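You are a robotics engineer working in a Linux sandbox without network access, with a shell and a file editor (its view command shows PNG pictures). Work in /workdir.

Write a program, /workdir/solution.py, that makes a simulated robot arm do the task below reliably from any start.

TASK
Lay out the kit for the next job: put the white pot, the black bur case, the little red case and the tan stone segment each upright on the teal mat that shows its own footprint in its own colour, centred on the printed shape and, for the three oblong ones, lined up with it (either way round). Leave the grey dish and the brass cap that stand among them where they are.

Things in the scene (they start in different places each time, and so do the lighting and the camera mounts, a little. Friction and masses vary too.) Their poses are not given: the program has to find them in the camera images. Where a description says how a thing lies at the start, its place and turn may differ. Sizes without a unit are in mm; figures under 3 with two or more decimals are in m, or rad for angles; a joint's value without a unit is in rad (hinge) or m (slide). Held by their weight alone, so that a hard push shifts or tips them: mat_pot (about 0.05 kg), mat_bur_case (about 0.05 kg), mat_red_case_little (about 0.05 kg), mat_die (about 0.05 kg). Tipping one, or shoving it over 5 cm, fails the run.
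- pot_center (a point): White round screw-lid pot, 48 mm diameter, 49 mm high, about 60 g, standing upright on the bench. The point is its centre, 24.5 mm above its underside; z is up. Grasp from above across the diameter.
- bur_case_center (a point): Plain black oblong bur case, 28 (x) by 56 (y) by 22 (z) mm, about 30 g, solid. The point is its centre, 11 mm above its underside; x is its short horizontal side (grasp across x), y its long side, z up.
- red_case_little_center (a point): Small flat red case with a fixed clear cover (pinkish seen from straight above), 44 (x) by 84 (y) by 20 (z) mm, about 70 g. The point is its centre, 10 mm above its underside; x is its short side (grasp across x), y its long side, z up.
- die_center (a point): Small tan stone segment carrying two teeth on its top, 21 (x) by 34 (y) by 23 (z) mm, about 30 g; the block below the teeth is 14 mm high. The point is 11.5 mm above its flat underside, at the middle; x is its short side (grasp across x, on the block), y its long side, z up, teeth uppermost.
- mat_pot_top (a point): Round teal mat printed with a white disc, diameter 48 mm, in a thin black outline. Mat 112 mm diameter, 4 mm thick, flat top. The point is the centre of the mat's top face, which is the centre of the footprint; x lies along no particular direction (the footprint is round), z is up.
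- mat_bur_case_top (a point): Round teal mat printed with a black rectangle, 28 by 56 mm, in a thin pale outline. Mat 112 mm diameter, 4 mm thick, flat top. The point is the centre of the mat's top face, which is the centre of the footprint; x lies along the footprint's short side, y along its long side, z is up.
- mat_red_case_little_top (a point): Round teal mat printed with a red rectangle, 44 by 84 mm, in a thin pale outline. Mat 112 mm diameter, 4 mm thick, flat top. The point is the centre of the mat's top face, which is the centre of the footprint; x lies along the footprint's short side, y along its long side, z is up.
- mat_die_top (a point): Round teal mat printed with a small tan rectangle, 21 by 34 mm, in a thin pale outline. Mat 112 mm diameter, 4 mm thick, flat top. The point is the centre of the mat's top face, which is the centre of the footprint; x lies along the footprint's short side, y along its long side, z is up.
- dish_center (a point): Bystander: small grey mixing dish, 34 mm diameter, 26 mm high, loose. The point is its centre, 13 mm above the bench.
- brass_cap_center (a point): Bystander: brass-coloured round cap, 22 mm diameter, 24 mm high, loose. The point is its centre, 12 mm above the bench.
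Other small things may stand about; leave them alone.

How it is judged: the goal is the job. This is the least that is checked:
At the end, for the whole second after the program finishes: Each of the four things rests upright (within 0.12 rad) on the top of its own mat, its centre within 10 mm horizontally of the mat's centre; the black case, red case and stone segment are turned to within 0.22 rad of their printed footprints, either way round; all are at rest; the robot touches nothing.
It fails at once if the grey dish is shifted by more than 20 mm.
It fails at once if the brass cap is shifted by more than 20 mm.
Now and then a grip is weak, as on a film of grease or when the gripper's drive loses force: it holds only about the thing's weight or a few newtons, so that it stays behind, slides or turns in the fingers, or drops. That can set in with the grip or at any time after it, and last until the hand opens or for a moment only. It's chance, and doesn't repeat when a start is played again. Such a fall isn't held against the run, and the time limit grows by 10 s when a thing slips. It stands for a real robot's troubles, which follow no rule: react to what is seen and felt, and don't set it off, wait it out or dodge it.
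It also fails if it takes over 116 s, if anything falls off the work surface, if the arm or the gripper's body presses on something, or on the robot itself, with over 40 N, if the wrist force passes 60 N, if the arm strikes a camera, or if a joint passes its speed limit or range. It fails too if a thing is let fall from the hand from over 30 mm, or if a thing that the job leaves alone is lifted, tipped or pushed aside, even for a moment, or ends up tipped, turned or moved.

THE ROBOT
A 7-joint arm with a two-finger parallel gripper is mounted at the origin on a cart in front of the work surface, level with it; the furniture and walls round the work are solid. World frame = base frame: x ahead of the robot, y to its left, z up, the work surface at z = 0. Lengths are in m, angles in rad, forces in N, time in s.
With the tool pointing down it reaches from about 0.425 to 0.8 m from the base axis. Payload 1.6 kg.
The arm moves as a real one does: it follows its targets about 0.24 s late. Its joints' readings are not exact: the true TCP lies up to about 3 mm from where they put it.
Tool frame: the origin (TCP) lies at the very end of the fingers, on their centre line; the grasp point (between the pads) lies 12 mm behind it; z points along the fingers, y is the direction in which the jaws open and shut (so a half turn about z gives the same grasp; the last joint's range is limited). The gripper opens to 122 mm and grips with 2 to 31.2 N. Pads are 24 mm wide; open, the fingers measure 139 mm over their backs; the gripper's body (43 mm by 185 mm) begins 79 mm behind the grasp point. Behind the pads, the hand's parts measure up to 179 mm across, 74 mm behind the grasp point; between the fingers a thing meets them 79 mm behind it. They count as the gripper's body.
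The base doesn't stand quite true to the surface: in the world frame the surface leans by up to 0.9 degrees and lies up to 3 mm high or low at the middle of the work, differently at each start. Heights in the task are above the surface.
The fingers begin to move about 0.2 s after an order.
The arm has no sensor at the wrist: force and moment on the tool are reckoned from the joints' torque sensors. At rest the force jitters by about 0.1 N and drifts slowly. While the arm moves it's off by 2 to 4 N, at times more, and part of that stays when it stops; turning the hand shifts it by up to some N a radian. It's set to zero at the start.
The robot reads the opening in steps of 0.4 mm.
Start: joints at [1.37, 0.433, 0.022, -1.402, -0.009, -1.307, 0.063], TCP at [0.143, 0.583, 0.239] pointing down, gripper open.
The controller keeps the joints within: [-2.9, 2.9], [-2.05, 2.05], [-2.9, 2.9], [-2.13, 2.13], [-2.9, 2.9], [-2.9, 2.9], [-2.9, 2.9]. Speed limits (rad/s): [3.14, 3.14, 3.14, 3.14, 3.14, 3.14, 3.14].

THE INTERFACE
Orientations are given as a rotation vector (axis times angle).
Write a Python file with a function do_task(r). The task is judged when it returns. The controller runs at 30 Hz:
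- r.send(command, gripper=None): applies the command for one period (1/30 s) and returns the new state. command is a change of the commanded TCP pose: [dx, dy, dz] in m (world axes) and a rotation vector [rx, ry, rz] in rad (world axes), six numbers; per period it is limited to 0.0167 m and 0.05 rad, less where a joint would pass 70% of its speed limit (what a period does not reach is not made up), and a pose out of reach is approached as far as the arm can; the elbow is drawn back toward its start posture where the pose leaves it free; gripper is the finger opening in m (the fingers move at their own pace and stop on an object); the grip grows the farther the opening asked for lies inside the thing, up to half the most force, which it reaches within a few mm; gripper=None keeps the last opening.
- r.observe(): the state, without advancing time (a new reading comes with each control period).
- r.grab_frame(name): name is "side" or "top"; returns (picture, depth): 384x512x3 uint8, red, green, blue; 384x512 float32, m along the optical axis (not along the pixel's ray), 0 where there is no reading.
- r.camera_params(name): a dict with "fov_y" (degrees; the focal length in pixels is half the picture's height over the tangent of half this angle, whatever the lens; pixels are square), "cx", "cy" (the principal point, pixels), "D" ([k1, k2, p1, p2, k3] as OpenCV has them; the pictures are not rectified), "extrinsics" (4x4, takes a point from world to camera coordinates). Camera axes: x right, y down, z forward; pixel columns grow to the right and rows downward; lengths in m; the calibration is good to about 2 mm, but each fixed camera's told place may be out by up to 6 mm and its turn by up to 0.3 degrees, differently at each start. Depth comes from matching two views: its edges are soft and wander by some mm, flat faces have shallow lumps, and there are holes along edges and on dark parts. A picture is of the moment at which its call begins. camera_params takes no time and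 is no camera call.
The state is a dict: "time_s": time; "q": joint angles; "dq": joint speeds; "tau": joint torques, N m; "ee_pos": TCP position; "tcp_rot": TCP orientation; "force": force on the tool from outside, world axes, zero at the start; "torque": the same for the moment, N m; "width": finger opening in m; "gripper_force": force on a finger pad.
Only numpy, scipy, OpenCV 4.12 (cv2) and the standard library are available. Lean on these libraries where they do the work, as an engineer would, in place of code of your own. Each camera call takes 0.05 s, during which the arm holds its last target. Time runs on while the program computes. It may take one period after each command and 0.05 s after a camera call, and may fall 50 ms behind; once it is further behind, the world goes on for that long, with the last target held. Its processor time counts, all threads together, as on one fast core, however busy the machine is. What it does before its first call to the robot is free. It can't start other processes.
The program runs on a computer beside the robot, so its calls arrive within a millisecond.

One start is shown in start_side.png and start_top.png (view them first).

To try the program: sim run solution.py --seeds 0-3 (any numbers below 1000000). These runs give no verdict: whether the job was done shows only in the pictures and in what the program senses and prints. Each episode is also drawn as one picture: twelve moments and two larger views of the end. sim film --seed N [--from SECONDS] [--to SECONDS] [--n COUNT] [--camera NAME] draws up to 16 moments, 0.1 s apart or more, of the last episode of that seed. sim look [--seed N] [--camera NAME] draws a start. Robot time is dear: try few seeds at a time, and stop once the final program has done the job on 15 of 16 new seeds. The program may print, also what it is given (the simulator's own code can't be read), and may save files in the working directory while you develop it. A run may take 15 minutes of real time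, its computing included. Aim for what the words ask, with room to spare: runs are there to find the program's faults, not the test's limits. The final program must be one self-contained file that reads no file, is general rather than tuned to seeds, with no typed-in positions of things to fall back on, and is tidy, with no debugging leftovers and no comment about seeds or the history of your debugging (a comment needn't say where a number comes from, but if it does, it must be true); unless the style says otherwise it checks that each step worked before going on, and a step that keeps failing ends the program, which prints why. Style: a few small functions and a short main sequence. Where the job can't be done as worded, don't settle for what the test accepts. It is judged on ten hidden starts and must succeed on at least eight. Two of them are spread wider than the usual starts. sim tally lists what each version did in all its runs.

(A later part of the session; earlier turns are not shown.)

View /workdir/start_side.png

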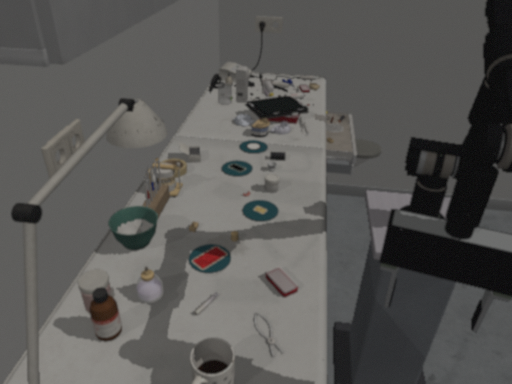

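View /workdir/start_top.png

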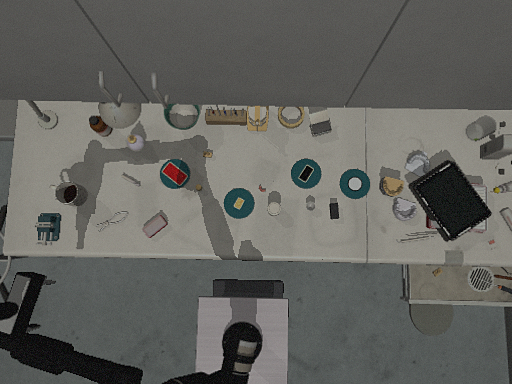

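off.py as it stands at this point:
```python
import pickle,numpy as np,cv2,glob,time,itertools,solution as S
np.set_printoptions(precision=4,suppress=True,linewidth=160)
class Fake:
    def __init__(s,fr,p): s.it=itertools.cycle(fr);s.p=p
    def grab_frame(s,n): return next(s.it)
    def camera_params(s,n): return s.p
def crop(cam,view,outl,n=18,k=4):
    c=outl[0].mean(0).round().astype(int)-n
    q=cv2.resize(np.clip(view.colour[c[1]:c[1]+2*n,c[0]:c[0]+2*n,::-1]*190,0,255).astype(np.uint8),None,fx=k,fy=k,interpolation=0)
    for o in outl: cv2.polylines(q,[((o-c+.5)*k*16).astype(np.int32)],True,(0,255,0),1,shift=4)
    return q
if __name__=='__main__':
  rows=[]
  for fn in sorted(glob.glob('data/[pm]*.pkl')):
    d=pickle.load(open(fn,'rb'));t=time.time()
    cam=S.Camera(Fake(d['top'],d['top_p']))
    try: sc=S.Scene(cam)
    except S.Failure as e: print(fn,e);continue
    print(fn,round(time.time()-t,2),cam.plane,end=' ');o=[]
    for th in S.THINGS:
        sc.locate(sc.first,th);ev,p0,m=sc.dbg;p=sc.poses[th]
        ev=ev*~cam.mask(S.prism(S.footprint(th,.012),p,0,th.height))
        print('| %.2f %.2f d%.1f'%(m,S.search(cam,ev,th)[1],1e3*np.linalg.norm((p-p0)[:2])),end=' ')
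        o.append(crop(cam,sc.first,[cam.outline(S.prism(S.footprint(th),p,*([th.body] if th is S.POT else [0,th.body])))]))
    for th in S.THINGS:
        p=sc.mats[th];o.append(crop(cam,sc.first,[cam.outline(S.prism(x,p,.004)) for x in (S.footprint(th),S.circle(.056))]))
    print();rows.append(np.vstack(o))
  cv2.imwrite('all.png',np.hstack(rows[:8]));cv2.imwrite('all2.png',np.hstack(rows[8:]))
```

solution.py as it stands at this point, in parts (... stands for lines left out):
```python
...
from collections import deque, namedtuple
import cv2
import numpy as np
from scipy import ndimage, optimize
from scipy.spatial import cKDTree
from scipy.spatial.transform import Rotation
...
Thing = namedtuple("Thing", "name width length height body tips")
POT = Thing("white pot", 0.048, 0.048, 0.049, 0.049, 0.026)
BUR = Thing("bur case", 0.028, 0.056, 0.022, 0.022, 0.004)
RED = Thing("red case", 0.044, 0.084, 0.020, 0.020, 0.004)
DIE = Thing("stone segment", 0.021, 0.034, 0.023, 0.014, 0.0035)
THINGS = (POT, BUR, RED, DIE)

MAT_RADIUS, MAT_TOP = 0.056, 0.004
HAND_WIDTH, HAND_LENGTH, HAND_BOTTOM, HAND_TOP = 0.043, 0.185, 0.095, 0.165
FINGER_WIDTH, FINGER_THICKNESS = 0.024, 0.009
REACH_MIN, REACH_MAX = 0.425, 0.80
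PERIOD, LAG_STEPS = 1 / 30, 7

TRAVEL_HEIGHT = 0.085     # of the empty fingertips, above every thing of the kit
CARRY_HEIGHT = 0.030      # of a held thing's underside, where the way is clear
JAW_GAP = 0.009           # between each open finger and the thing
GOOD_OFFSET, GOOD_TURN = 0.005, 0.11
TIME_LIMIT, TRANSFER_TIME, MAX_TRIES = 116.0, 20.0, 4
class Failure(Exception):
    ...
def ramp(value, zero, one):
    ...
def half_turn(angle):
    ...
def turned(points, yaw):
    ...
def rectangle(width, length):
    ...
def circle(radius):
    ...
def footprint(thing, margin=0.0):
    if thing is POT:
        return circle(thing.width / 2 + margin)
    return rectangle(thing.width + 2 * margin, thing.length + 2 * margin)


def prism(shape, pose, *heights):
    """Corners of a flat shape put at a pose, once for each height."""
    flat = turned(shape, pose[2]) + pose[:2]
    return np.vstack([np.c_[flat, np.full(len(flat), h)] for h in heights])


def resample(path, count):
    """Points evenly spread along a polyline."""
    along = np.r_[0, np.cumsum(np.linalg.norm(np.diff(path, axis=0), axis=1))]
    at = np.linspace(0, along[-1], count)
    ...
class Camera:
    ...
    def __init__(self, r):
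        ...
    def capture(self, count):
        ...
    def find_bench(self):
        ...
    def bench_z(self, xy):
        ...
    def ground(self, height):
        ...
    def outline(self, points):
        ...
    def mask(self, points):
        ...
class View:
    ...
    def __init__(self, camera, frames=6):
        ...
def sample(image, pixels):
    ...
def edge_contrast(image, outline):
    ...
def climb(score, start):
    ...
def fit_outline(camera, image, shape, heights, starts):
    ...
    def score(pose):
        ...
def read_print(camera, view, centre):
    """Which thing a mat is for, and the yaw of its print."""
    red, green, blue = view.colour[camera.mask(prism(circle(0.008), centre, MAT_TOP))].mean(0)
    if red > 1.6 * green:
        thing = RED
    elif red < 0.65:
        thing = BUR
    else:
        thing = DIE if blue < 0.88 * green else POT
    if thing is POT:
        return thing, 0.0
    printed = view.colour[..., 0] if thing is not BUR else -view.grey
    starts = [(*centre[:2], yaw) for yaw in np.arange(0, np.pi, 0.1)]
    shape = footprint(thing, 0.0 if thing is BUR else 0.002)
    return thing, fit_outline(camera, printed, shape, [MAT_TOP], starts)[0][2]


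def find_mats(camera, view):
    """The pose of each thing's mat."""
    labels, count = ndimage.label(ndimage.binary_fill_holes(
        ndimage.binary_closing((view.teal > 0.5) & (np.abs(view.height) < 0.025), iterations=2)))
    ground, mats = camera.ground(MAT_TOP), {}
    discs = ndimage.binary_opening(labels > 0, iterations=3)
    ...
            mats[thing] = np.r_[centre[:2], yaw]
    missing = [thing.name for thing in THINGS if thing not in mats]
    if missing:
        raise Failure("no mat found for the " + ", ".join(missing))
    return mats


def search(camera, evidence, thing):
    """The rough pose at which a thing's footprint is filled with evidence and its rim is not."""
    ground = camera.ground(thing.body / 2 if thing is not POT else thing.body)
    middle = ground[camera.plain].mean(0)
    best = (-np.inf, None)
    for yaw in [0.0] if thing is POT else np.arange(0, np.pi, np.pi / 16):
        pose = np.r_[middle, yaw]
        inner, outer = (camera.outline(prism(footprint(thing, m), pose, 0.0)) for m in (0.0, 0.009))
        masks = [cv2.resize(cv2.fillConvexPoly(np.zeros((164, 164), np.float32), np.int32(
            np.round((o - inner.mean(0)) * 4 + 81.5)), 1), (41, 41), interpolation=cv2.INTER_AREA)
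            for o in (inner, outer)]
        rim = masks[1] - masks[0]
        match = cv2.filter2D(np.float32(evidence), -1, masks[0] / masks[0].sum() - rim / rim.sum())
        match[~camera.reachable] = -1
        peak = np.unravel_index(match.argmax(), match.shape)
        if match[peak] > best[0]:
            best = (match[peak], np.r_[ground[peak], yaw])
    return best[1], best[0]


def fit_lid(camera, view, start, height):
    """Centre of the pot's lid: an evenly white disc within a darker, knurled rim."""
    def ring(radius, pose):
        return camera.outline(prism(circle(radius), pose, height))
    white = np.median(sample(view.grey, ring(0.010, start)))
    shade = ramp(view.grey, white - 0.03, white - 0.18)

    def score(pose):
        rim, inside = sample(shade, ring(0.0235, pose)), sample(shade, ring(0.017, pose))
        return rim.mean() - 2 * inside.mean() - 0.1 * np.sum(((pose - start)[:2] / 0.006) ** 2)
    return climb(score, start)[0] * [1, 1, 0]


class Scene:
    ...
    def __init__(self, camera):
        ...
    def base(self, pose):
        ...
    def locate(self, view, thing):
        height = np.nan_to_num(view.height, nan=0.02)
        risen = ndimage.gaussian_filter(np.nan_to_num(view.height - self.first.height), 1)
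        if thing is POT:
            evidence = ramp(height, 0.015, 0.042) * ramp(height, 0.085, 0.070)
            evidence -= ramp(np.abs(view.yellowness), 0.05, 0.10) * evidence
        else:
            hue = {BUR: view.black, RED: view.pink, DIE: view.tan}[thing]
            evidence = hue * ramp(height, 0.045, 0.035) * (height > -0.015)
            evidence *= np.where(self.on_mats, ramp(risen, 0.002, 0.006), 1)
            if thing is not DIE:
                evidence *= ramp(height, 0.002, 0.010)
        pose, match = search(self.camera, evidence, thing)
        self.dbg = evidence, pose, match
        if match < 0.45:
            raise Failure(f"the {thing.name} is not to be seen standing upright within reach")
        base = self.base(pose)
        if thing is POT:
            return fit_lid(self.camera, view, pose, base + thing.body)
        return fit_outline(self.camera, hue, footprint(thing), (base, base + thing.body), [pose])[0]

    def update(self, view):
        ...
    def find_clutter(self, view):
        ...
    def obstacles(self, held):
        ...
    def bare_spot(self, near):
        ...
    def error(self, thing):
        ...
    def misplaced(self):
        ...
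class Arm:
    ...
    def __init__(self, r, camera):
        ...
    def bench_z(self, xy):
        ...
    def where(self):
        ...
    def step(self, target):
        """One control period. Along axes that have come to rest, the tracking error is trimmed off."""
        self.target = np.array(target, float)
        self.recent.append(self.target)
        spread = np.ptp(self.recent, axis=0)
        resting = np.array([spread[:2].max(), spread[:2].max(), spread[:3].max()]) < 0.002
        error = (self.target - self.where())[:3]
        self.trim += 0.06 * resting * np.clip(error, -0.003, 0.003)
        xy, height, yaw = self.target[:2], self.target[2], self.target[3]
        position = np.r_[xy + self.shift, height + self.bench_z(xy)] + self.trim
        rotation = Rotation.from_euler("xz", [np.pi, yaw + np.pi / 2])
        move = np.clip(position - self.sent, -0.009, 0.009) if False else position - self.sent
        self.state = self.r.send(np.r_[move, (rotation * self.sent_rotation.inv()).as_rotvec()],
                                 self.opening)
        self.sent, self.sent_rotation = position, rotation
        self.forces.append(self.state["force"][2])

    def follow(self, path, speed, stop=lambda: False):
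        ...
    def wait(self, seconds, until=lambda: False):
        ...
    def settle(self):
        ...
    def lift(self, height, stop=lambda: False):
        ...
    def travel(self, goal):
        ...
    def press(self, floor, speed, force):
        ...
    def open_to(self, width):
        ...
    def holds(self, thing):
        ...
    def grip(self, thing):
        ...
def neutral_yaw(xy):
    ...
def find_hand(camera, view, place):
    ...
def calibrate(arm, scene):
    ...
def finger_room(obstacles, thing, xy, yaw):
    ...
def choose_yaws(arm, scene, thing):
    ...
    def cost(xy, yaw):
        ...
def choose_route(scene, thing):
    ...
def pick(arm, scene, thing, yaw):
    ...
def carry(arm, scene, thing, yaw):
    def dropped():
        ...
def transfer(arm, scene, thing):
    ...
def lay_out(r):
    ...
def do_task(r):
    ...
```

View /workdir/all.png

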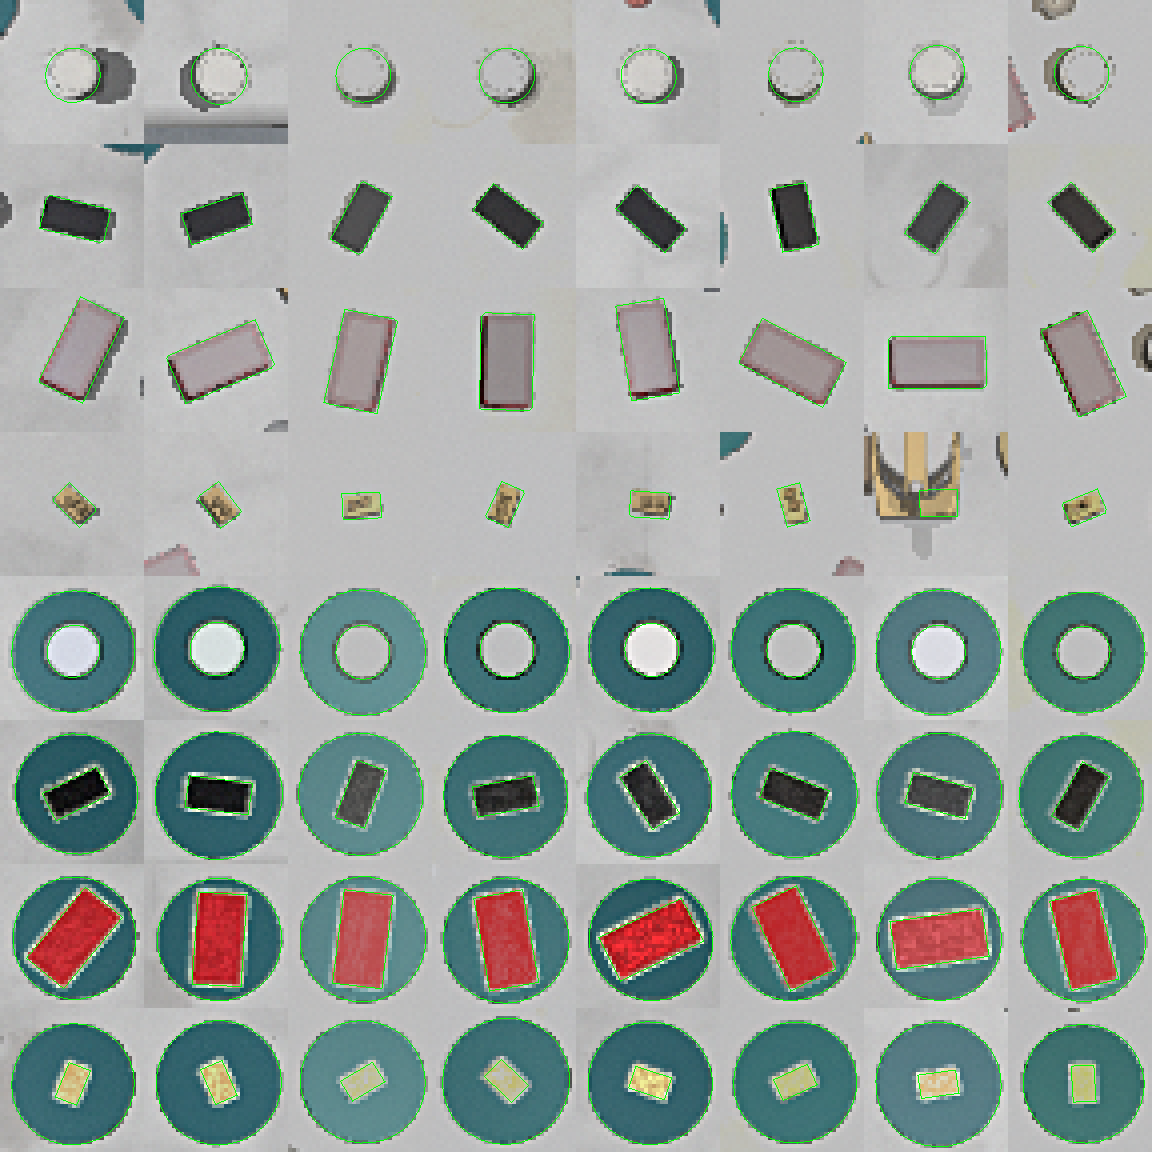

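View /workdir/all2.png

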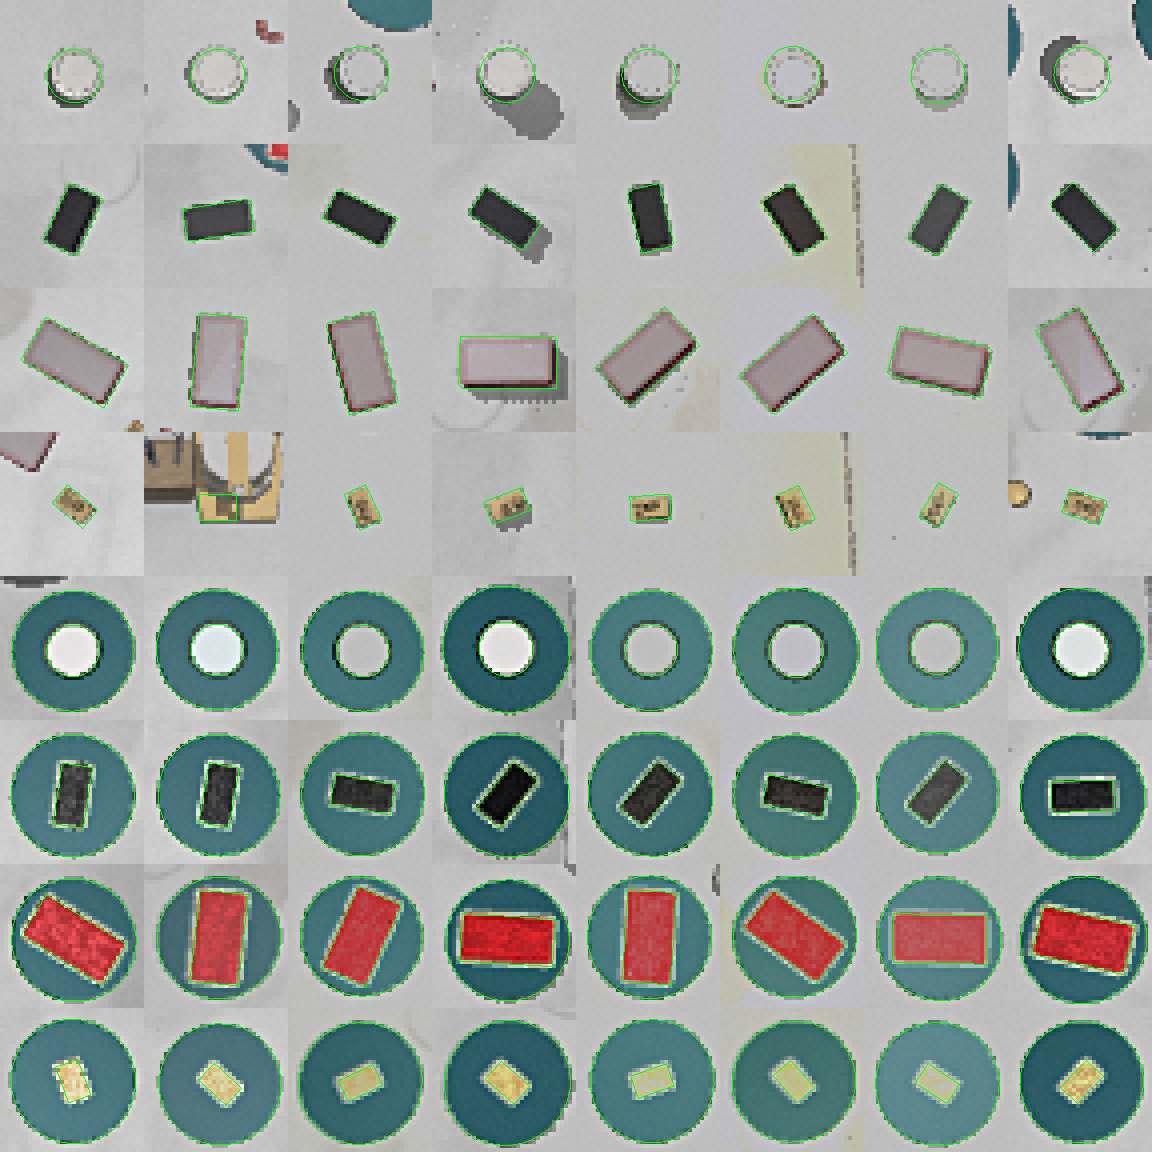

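```bash
cd /workdir; cat > v6.py <<'E'
from off import *
from scipy import ndimage as ni
rows=[];prof=[]
for fn in sorted(glob.glob('data/[pm]*.pkl')):
    d=pickle.load(open(fn,'rb'))
    cam=S.Camera(Fake(d['top'],d['top_p']));sc=S.Scene(cam);v=sc.first
    g=cam.ground(.004);out=[]
    for th in (S.DIE,S.RED,S.BUR):
        p=sc.mats[th];rr=np.linalg.norm(g-p[:2],axis=2);red=v.colour[...,0]
        lo=np.median(red[(rr>.049)&(rr<.052)]);m=rr<.052
        w=S.ramp(red[m],lo+.1,lo+.45)
        if th is S.BUR: w=np.maximum(w,S.ramp(v.teal[m],.8,.3))
        c=np.cov(g[m].T,aweights=w);e,V=np.linalg.eigh(c);yaw=np.arctan2(V[1,0],V[0,0])
        out+=[S.half_turn(yaw-p[2])]
        if th is S.DIE: ym=yaw;sz=np.sqrt(12*e)
    print(fn,np.array(out),sz)
    p=sc.mats[S.DIE];q=sc.poses[S.POT]
    rows.append(np.vstack([crop(cam,v,[cam.outline(S.prism(S.footprint(S.DIE,.003),p,.004))],10,10),crop(cam,v,[cam.outline(S.prism(S.circle(.03),q,.049))],10,10)]))
cv2.imwrite('all.png',np.vstack([np.hstack(rows[:8]),np.hstack(rows[8:])]))
E
python3 v6.py
```

View /workdir/all.png

```text
data/m2.pkl [ 0.0175 -0.0068 -0.0078] [0.0284 0.0402]
data/p0.pkl [-0.0255 -0.0119 -0.0066] [0.0285 0.0417]
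data/p0d87.pkl [ 0.0187 -0.0011  0.0194] [0.0271 0.0396]
data/p0f7b.pkl [ 0.022  -0.0047 -0.0016] [0.0286 0.04  ]
data/p1.pkl [-0.0488  0.0036 -0.0006] [0.0282 0.0408]
data/p1142.pkl [ 0.0099  0.008  -0.0072] [0.0274 0.0419]
data/p2a6a.pkl [ 0.0812  0.0045 -0.0001] [0.0275 0.0403]
data/p316b.pkl [-0.0138 -0.0038  0.0048] [0.0278 0.0408]
data/p508c.pkl [0.0077 0.0059 0.009 ] [0.0279 0.0399]
data/p646a.pkl [-0.0594 -0.0042  0.0062] [0.028 0.041]
data/p7350.pkl [0.0243 0.0031 0.0078] [0.0279 0.0425]
data/p7cbf.pkl [ 0.0499  0.004  -0.0172] [0.029  0.0421]
data/p9fc5.pkl [-0.014  -0.0047 -0.0107] [0.0277 0.0406]
data/pa35d.pkl [0.029  0.0037 0.0035] [0.0281 0.0408]
data/pba38.pkl [-0.0205 -0.0188  0.0346] [0.0271 0.0396]
data/pcc26.pkl [-0.0077  0.0055  0.0072] [0.0291 0.0418]
```

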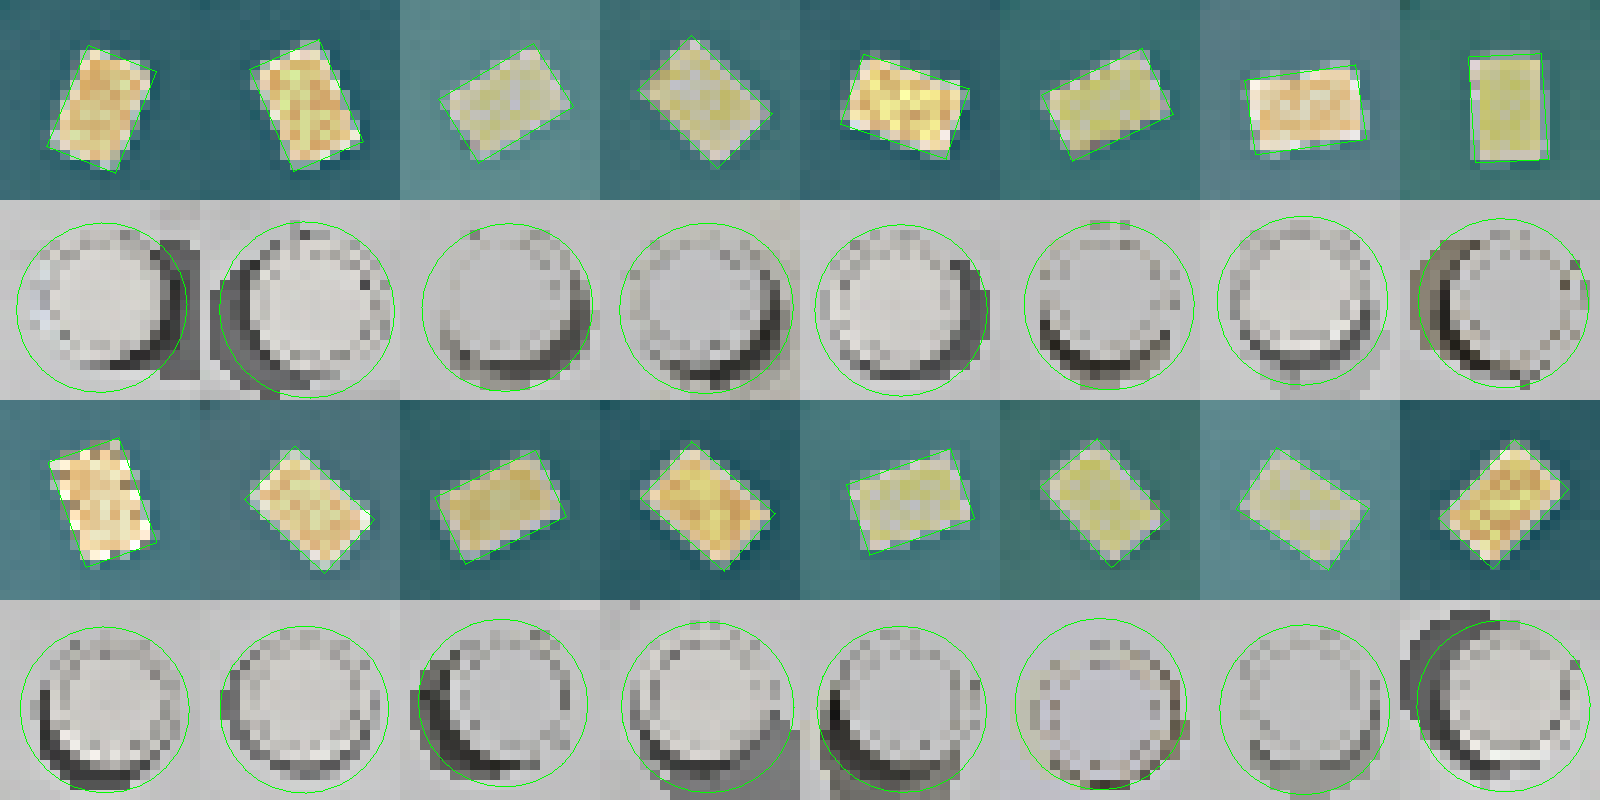

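```bash
cd /workdir; python3 - <<'E'
s=open('solution.py').read()
def rep(a,b):
    global s
    assert s.count(a)==1,a
    s=s.replace(a,b)
rep("0.0 if thing is BUR else 0.002","0.0 if thing is BUR else PRINT_OUTLINE")
rep("MAT_RADIUS, MAT_TOP = 0.056, 0.004","MAT_RADIUS, MAT_TOP, PRINT_OUTLINE = 0.056, 0.004, 0.003")
rep('''def search(camera, evidence, thing):
    """The rough pose at which a thing's footprint is filled with evidence and its rim is not."""''','''def search(camera, thing, inside, around):
    """The rough pose with the most `inside` on a thing's footprint and the least `around` next to it."""''')
rep('''        match = cv2.filter2D(np.float32(evidence), -1, masks[0] / masks[0].sum() - rim / rim.sum())
''','''        match = (cv2.filter2D(np.float32(inside), -1, masks[0] / masks[0].sum())
                 - cv2.filter2D(np.float32(around), -1, rim / rim.sum()))
''')
rep("an evenly white disc within a darker, knurled rim","an evenly white disc within a darker ring")
rep("shade = ramp(view.grey, white - 0.03, white - 0.18)","shade = ramp(np.abs(view.grey - white), 0.025, 0.10)")
rep("ring(0.0235, pose)), sample(shade, ring(0.017, pose))","ring(0.019, pose)), sample(shade, ring(0.014, pose))")
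rep("0.1 * np.sum(((pose - start)[:2] / 0.006) ** 2)","0.05 * np.sum(((pose - start)[:2] / 0.006) ** 2)")
a=s.index("        if thing is POT:\n            evidence = ramp(height, 0.015");b=s.index("        if match < 0.45")
s=s[:a]+'''        if thing is POT:
            around = ramp(height, 0.015, 0.042)
            inside = around * ramp(height, 0.085, 0.070) * ramp(np.abs(view.yellowness), 0.10, 0.05)
        else:
            hue = {BUR: view.black, RED: view.pink, DIE: view.tan}[thing]
            inside = hue * np.where(self.on_mats, ramp(risen, 0.002, 0.006), 1)
            if thing is DIE:
                inside *= 1 - 0.5 * ramp(view.colour[..., 0], 0.92, 1.02)   # brass is brighter
            else:
                inside *= ramp(height, 0.002, 0.010)
            tall = ramp(height, 0.035, 0.045)
            inside, around = inside * (1 - tall) * (height > -0.015), np.maximum(inside, 2 * tall)
        pose, match = search(self.camera, thing, inside, around)
        self.dbg = inside, around, pose, match
'''+s[b:]
rep("np.clip(position - self.sent, -0.009, 0.009) if False else position - self.sent","position - self.sent")
open('solution.py','w').write(s)
s=open('off.py').read()
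rep("ev,p0,m=","ev,ar,p0,m=");rep("S.search(cam,ev,th)[1]","S.search(cam,th,ev,ar)[1]")
rep("print('| %.2f %.2f d%.1f'%(m,","print('|',S.search(cam,th,ev,ar)[0][:2].round(2) if th is S.DIE else '','%.2f %.2f d%.1f'%(m,")
open('off.py','w').write(s)
E
python3 off.py; python3 v6.py
```

View /workdir/all.png

```text
data/m2.pkl 0.89 [0.0046 0.0113 0.0032] |  0.76 0.36 d3.0 |  0.80 0.28 d0.7 |  0.75 0.08 d0.9 | [ 0.78 -0.15] 0.66 0.36 d1.5 
data/p0.pkl 0.85 [-0.0127  0.0016  0.0091] |  0.77 0.31 d0.9 |  0.84 0.38 d1.8 |  0.81 0.07 d2.1 | [ 0.78 -0.13] 0.59 0.43 d1.5 
data/p0d87.pkl 0.86 [ 0.0026  0.0148 -0.0038] |  0.74 0.33 d1.1 |  0.83 0.33 d1.3 |  0.84 0.07 d1.6 | [ 0.76 -0.05] 0.51 0.32 d0.9 
data/p0f7b.pkl 0.86 [ 0.0111  0.0132 -0.0055] |  0.75 0.29 d3.0 |  0.80 0.39 d2.4 |  0.75 0.10 d0.5 | [ 0.78 -0.15] 0.61 0.39 d2.3 
data/p1.pkl 0.87 [-0.001   0.0078  0.007 ] |  0.77 0.35 d3.0 |  0.88 0.21 d0.7 |  0.80 0.10 d1.5 | [ 0.78 -0.14] 0.64 0.39 d2.4 
data/p1142.pkl 0.87 [-0.0142 -0.002  -0.0012] |  0.75 0.29 d1.4 |  0.84 0.30 d0.9 |  0.84 0.21 d1.7 | [ 0.78 -0.15] 0.55 0.35 d1.5 
data/p2a6a.pkl 0.88 [-0.0053  0.004   0.007 ] |  0.76 0.41 d3.3 |  0.83 0.22 d2.9 |  0.71 0.05 d1.4 | [ 0.78 -0.14] 0.53 0.32 d2.1 
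data/p316b.pkl 0.88 [-0.0017  0.0132  0.0009] |  0.76 0.27 d4.0 |  0.81 0.30 d1.0 |  0.87 0.34 d1.5 | [0.42 0.16] 0.60 0.37 d2.2 
data/p508c.pkl 0.87 [ 0.0128  0.0002 -0.0025] |  0.76 0.24 d5.5 |  0.83 0.32 d1.8 |  0.74 0.12 d0.6 | [ 0.78 -0.15] 0.63 0.42 d0.6 
data/p646a.pkl 0.86 [-0.0108  0.0103  0.0039] |  0.65 0.33 d6.3 |  0.83 0.35 d1.7 |  0.66 0.12 d0.4 | [ 0.79 -0.13] 0.51 0.41 d0.8 
data/p7350.pkl 0.88 [ 0.0133 -0.0059 -0.0012] |  0.71 0.30 d4.2 |  0.87 0.37 d1.6 |  0.85 0.07 d0.8 | [ 0.78 -0.15] 0.57 0.44 d1.0 
data/p7cbf.pkl 0.86 [ 0.0034 -0.0061 -0.0017] |  0.73 0.40 d4.0 |  0.81 0.36 d1.6 |  0.83 0.07 d1.9 | [ 0.76 -0.06] 0.58 0.46 d0.6 
data/p9fc5.pkl 0.86 [-0.0086 -0.0062  0.0063] |  0.76 0.30 d2.7 |  0.84 0.21 d0.0 |  0.85 0.13 d2.0 | [ 0.78 -0.14] 0.60 0.37 d1.1 
data/pa35d.pkl 0.84 [-0.0029 -0.0001  0.0062] |  0.77 0.20 d0.1 |  0.86 0.23 d1.1 |  0.79 0.40 d1.6 | [ 0.78 -0.14] 0.68 0.40 d1.6 
data/pba38.pkl 0.84 [-0.0071 -0.0007  0.0063] |  0.75 0.35 d2.3 |  0.81 0.25 d1.8 |  0.85 0.06 d1.8 | [0.53 0.15] 0.49 0.28 d0.9 
data/pcc26.pkl 0.85 [ 0.0054 -0.0064 -0.0032] |  0.74 0.33 d0.8 |  0.84 0.36 d2.7 |  0.70 0.06 d3.7 | [ 0.78 -0.14] 0.64 0.42 d1.8 
data/m2.pkl [ 0.0079 -0.0069 -0.0078] [0.0284 0.0402]
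data/p0.pkl [-0.028  -0.0045 -0.0066] [0.0285 0.0417]
data/p0d87.pkl [0.0173 0.0011 0.0194] [0.0271 0.0396]
data/p0f7b.pkl [ 0.0154 -0.0012 -0.0016] [0.0286 0.04  ]
data/p1.pkl [-0.0467 -0.0012 -0.0006] [0.0282 0.0408]
data/p1142.pkl [ 0.001   0.0069 -0.0072] [0.0274 0.0419]
data/p2a6a.pkl [ 0.0572  0.0041 -0.0001] [0.0275 0.0403]
data/p316b.pkl [0.0039 0.0035 0.0048] [0.0278 0.0408]
data/p508c.pkl [0.0039 0.0018 0.009 ] [0.0279 0.0399]
data/p646a.pkl [-0.0627 -0.0102  0.0062] [0.028 0.041]
data/p7350.pkl [ 0.0189 -0.001   0.0078] [0.0279 0.0425]
data/p7cbf.pkl [ 0.0513  0.0019 -0.0172] [0.029  0.0421]
data/p9fc5.pkl [ 0.0022 -0.0037 -0.0107] [0.0277 0.0406]
data/pa35d.pkl [0.0254 0.0022 0.0035] [0.0281 0.0408]
data/pba38.pkl [-0.0203 -0.0093  0.0346] [0.0271 0.0396]
data/pcc26.pkl [-0.0078  0.0046  0.0072] [0.0291 0.0418]
```

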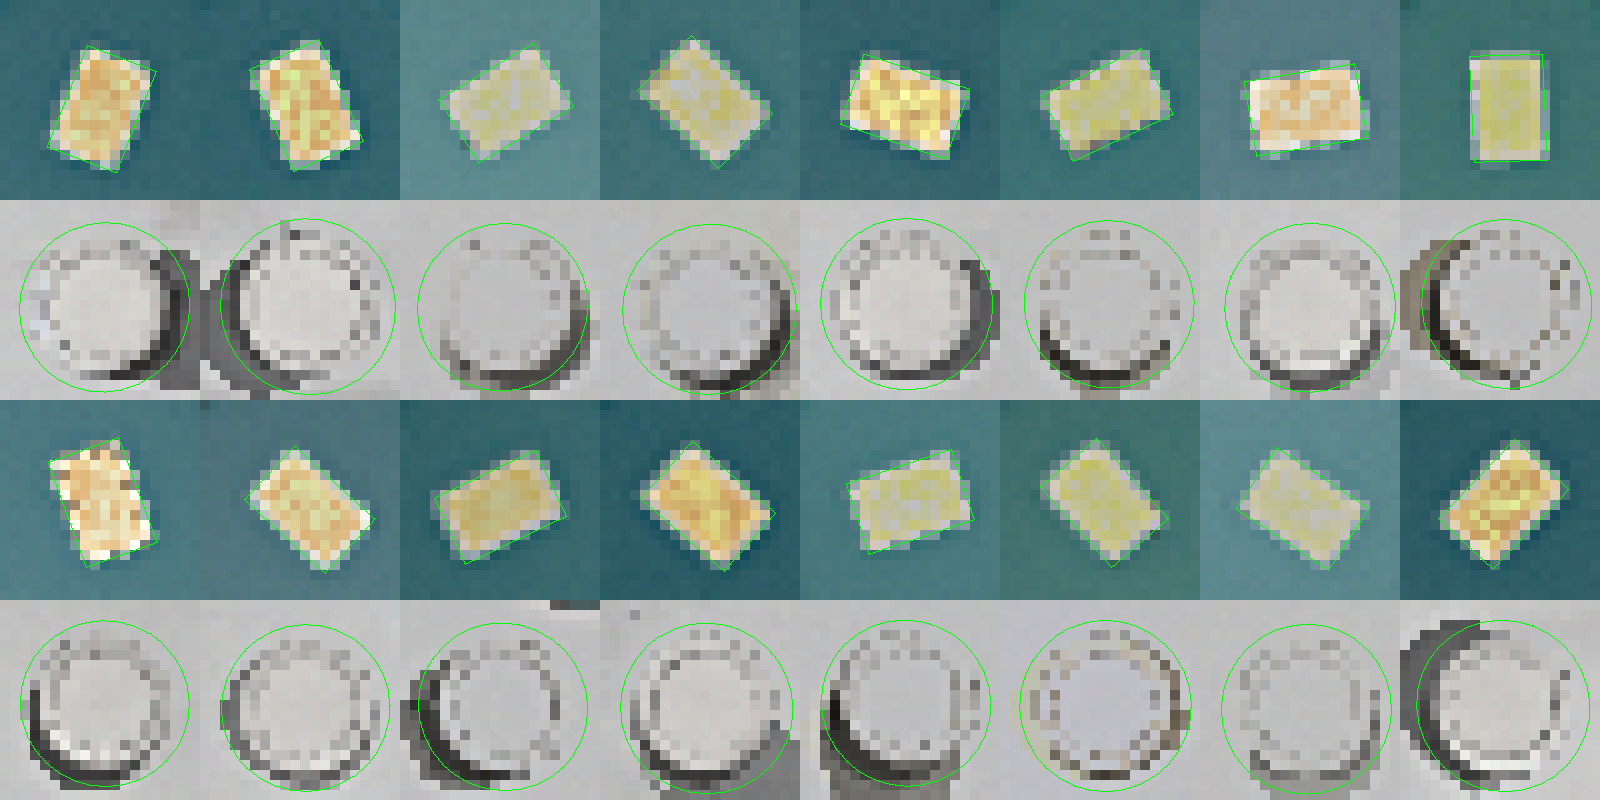

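```bash
cd /workdir; python3 - <<'E'
s=open('solution.py').read()
def rep(a,b):
    global s
    assert s.count(a)==1,a
    s=s.replace(a,b)
rep("inside *= 1 - 0.5 * ramp(view.colour[..., 0], 0.92, 1.02)   # brass is brighter","inside *= ~large_patches((hue > 0.5) & ~self.on_mats, 20)\n                inside *= 1 - 0.3 * ramp(view.colour[..., 0], 0.92, 1.02)   # brass is brighter")
rep("def fit_lid(",'''def large_patches(mask, size):
    """The parts of a mask that stretch over more than `size` pixels."""
    labels = ndimage.label(mask, np.ones((3, 3)))[0]
    large = [max(labels[box].shape) > size for box in ndimage.find_objects(labels)]
    return np.array([False] + large)[labels]


def fit_lid(''')
open('solution.py','w').write(s)
E
python3 off.py | cut -c1-15,100-
cat > wrap.txt <<'E'


import pickle, hashlib
class _Rec:
    def __init__(s,r): s.r=r; s.log=[]; s.frames=[]
    def send(s,c,g=None):
        st=s.r.send(c,g); s.log.append((np.array(c),g,st)); return st
    def observe(s): return s.r.observe()
    def camera_params(s,n): return s.r.camera_params(n)
    def grab_frame(s,n):
        f=s.r.grab_frame(n); s.frames.append((len(s.log),f)); return f
_do=do_task
def do_task(r):
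    w=_Rec(r); p=r.camera_params('top'); n=hashlib.md5(p['extrinsics'].tobytes()).hexdigest()[:4]
    print('log',n)
    try: _do(w)
    finally: pickle.dump(dict(log=w.log,frames=w.frames,p=p),open('data/r%s.pkl'%n,'wb'))
E
cat solution.py wrap.txt > dev.py; sim run dev.py --seeds 1
```

```text
data/m2.pkl 0.868 0.01] 0.70 0.41 d1.5 
data/p0.pkl 0.9[0.53 0.13] 0.65 0.38 d1.5 
data/p0d87.pkl  | [0.52 0.15] 0.58 0.38 d0.9 
data/p0f7b.pkl  | [0.54 0.15] 0.67 0.39 d2.3 
data/p1.pkl 0.9[0.58 0.11] 0.68 0.40 d2.4 
data/p1142.pkl  | [0.54 0.13] 0.62 0.40 d1.5 
data/p2a6a.pkl  | [0.53 0.15] 0.57 0.34 d2.1 
data/p316b.pkl  | [0.42 0.16] 0.65 0.43 d2.2 
data/p508c.pkl  | [0.57 0.17] 0.66 0.38 d0.6 
data/p646a.pkl  | [0.52 0.14] 0.55 0.37 d0.8 
data/p7350.pkl  | [0.58 0.19] 0.62 0.41 d1.0 
data/p7cbf.pkl  | [0.53 0.17] 0.64 0.41 d0.6 
data/p9fc5.pkl  | [0.53 0.15] 0.66 0.41 d1.1 
data/pa35d.pkl  | [0.43 0.08] 0.74 0.44 d1.6 
data/pba38.pkl  | [0.53 0.14] 0.55 0.35 d0.9 
data/pcc26.pkl  | [0.52 0.17] 0.68 0.41 d1.8 
seed 1: ran (85.36 s, 2.69 s of it while the program computed)
  peaks (forces smoothed over 0.04 s; joint_speed as a share of its limit): {'wrist_N': 10.14, 'joint_speed': 0.36}
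  printed:
    log 881a
    cal [0.49216683 0.19481512] -0.001432014019002741 [ 0.00265716 -0.0086136 ] 0.3881320655345917
    cal [ 0.46021507 -0.16921105] -0.0006218496579944617 [ 0.0018689  -0.00663227] 0.29863548278808594
    placed bur case True -0.0011453139968986281 [ 0.0003  0.0002 -0.     -0.0064] 25.3667
    The red case was missed or slipped; looking for it again.
    white pot: 621.5 mm and 0.00 rad from its print
    bur case: 3.3 mm and 0.01 rad from its print
    red case: 329.6 mm and 1.14 rad from its print
    stone segment: 293.0 mm and 0.24 rad from its print
    placed white pot True -0.00024486466836819154 [ 0.0007  0.0002 -0.     -0.0007] 53.7333
    placed red case True 0.001904578491999584 [-0.0008 -0.0002 -0.     -0.0064] 66.9333
    placed stone segment False -0.001841624768108723 [ 0.0001 -0.0002  0.0012 -0.0063] 78.4
    white pot: 2.2 mm and 0.00 rad from its print
    bur case: 3.3 mm and 0.01 rad from its print
    red case: 3.3 mm and 0.01 rad from its print
    stone segment: 4.6 mm and 0.01 rad from its print
    The kit is laid out.
seed 1 drawn, picture: /workdir/pics/film_17_1.png
1 run
```

View /workdir/pics/film_17_1.png

```bash
cd /workdir; cat > an.py <<'E'
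import sys;from off import *
# time series plot + end crops of a logged run
def plot(d,name,t0=0,t1=999):
    L=[l for l in d['log'] if t0<=l[2]['time_s']<=t1];t=np.array([l[2]['time_s'] for l in L]);W=1800
    ser=[('z',[l[2]['ee_pos'][2] for l in L],-.01,.12),('fz',[l[2]['force'][2] for l in L],-6,14),('width',[l[2]['width'] for l in L],0,.07),('grip',[l[2]['gripper_force'] for l in L],0,20),('x',[l[2]['ee_pos'][0] for l in L],.3,.8),('y',[l[2]['ee_pos'][1] for l in L],-.45,.45)]
    im=np.full((170*len(ser),W,3),255,np.uint8);X=(t-t[0])/(t[-1]-t[0])*(W-1)
    for k in range(int(t[0])+1,int(t[-1])+1):
        x=int((k-t[0])/(t[-1]-t[0])*(W-1));cv2.line(im,(x,0),(x,2000),(225,)*3)
        if k%5==0 or t[-1]-t[0]<25: cv2.putText(im,str(k),(x,12),0,.4,(0,0,0))
    for i,(n,v,a,b) in enumerate(ser):
        Y=170*(i+1)-np.clip((np.array(v)-a)/(b-a),0,1)*165;cv2.polylines(im,[np.c_[X,Y].astype(np.int32)],False,(200,0,0));cv2.putText(im,f'{n} {a}..{b}',(2,170*i+30),0,.5,(0,0,200));cv2.line(im,(0,170*i),(W,170*i),(0,0,0))
    cv2.imwrite(name,im)
def looks(d):
    g={}
    for i,f in d['frames']: g.setdefault(i,[]).append(f)
    return g
def replay(d):
    g=looks(d);fk=Fake(g[0],d['p']);cam=S.Camera(fk);sc=S.Scene(cam);last=[v for k,v in g.items() if k and len(v)>=5]
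    for fr in last:
        fk.it=itertools.cycle(fr);yield cam,sc,S.View(cam)
if __name__=='__main__':
    d=pickle.load(open(f'data/r{sys.argv[1]}.pkl','rb'));plot(d,'plot.png',*map(float,sys.argv[2:]))
    *_,(cam,sc,v)=replay(d);sc.update(v);o=[]
    for th in S.THINGS:
        p=sc.poses[th];sc.locate(v,th);print(th.name,(p-sc.mats[th]),sc.dbg[3])
        ol=cam.outline(S.prism(S.footprint(th),p,*([th.body+.004] if th is S.POT else [.004,th.body+.004])))
        o.append(np.vstack([crop(cam,v,[cam.outline(S.prism(S.circle(.056),sc.mats[th],.004))]+x,18,10) for x in ([],[ol])]))
    cv2.imwrite('all.png',np.hstack(o))
E
python3 an.py 881a
```

View /workdir/plot.png

View /workdir/all.png

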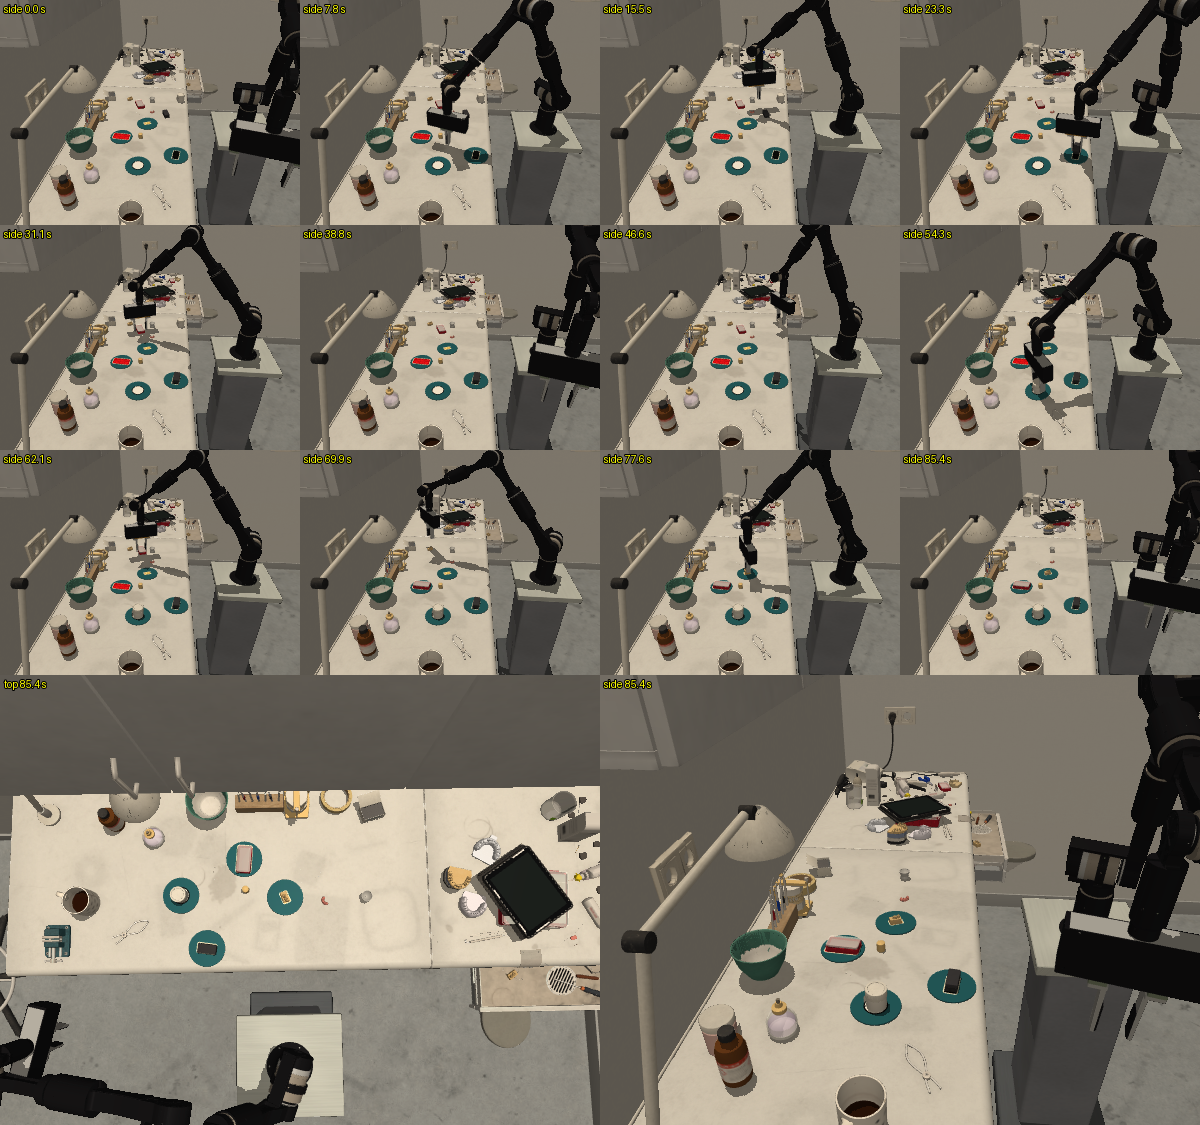

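```text
white pot [-0.0008 -0.0021  0.    ] 0.65851533
bur case [-0.0019 -0.0026 -0.0081] 0.84813356
red case [-0.0029 -0.0015  0.0085] 0.73149204
stone segment [-0.0042  0.0019  0.0077] 0.70352894
```

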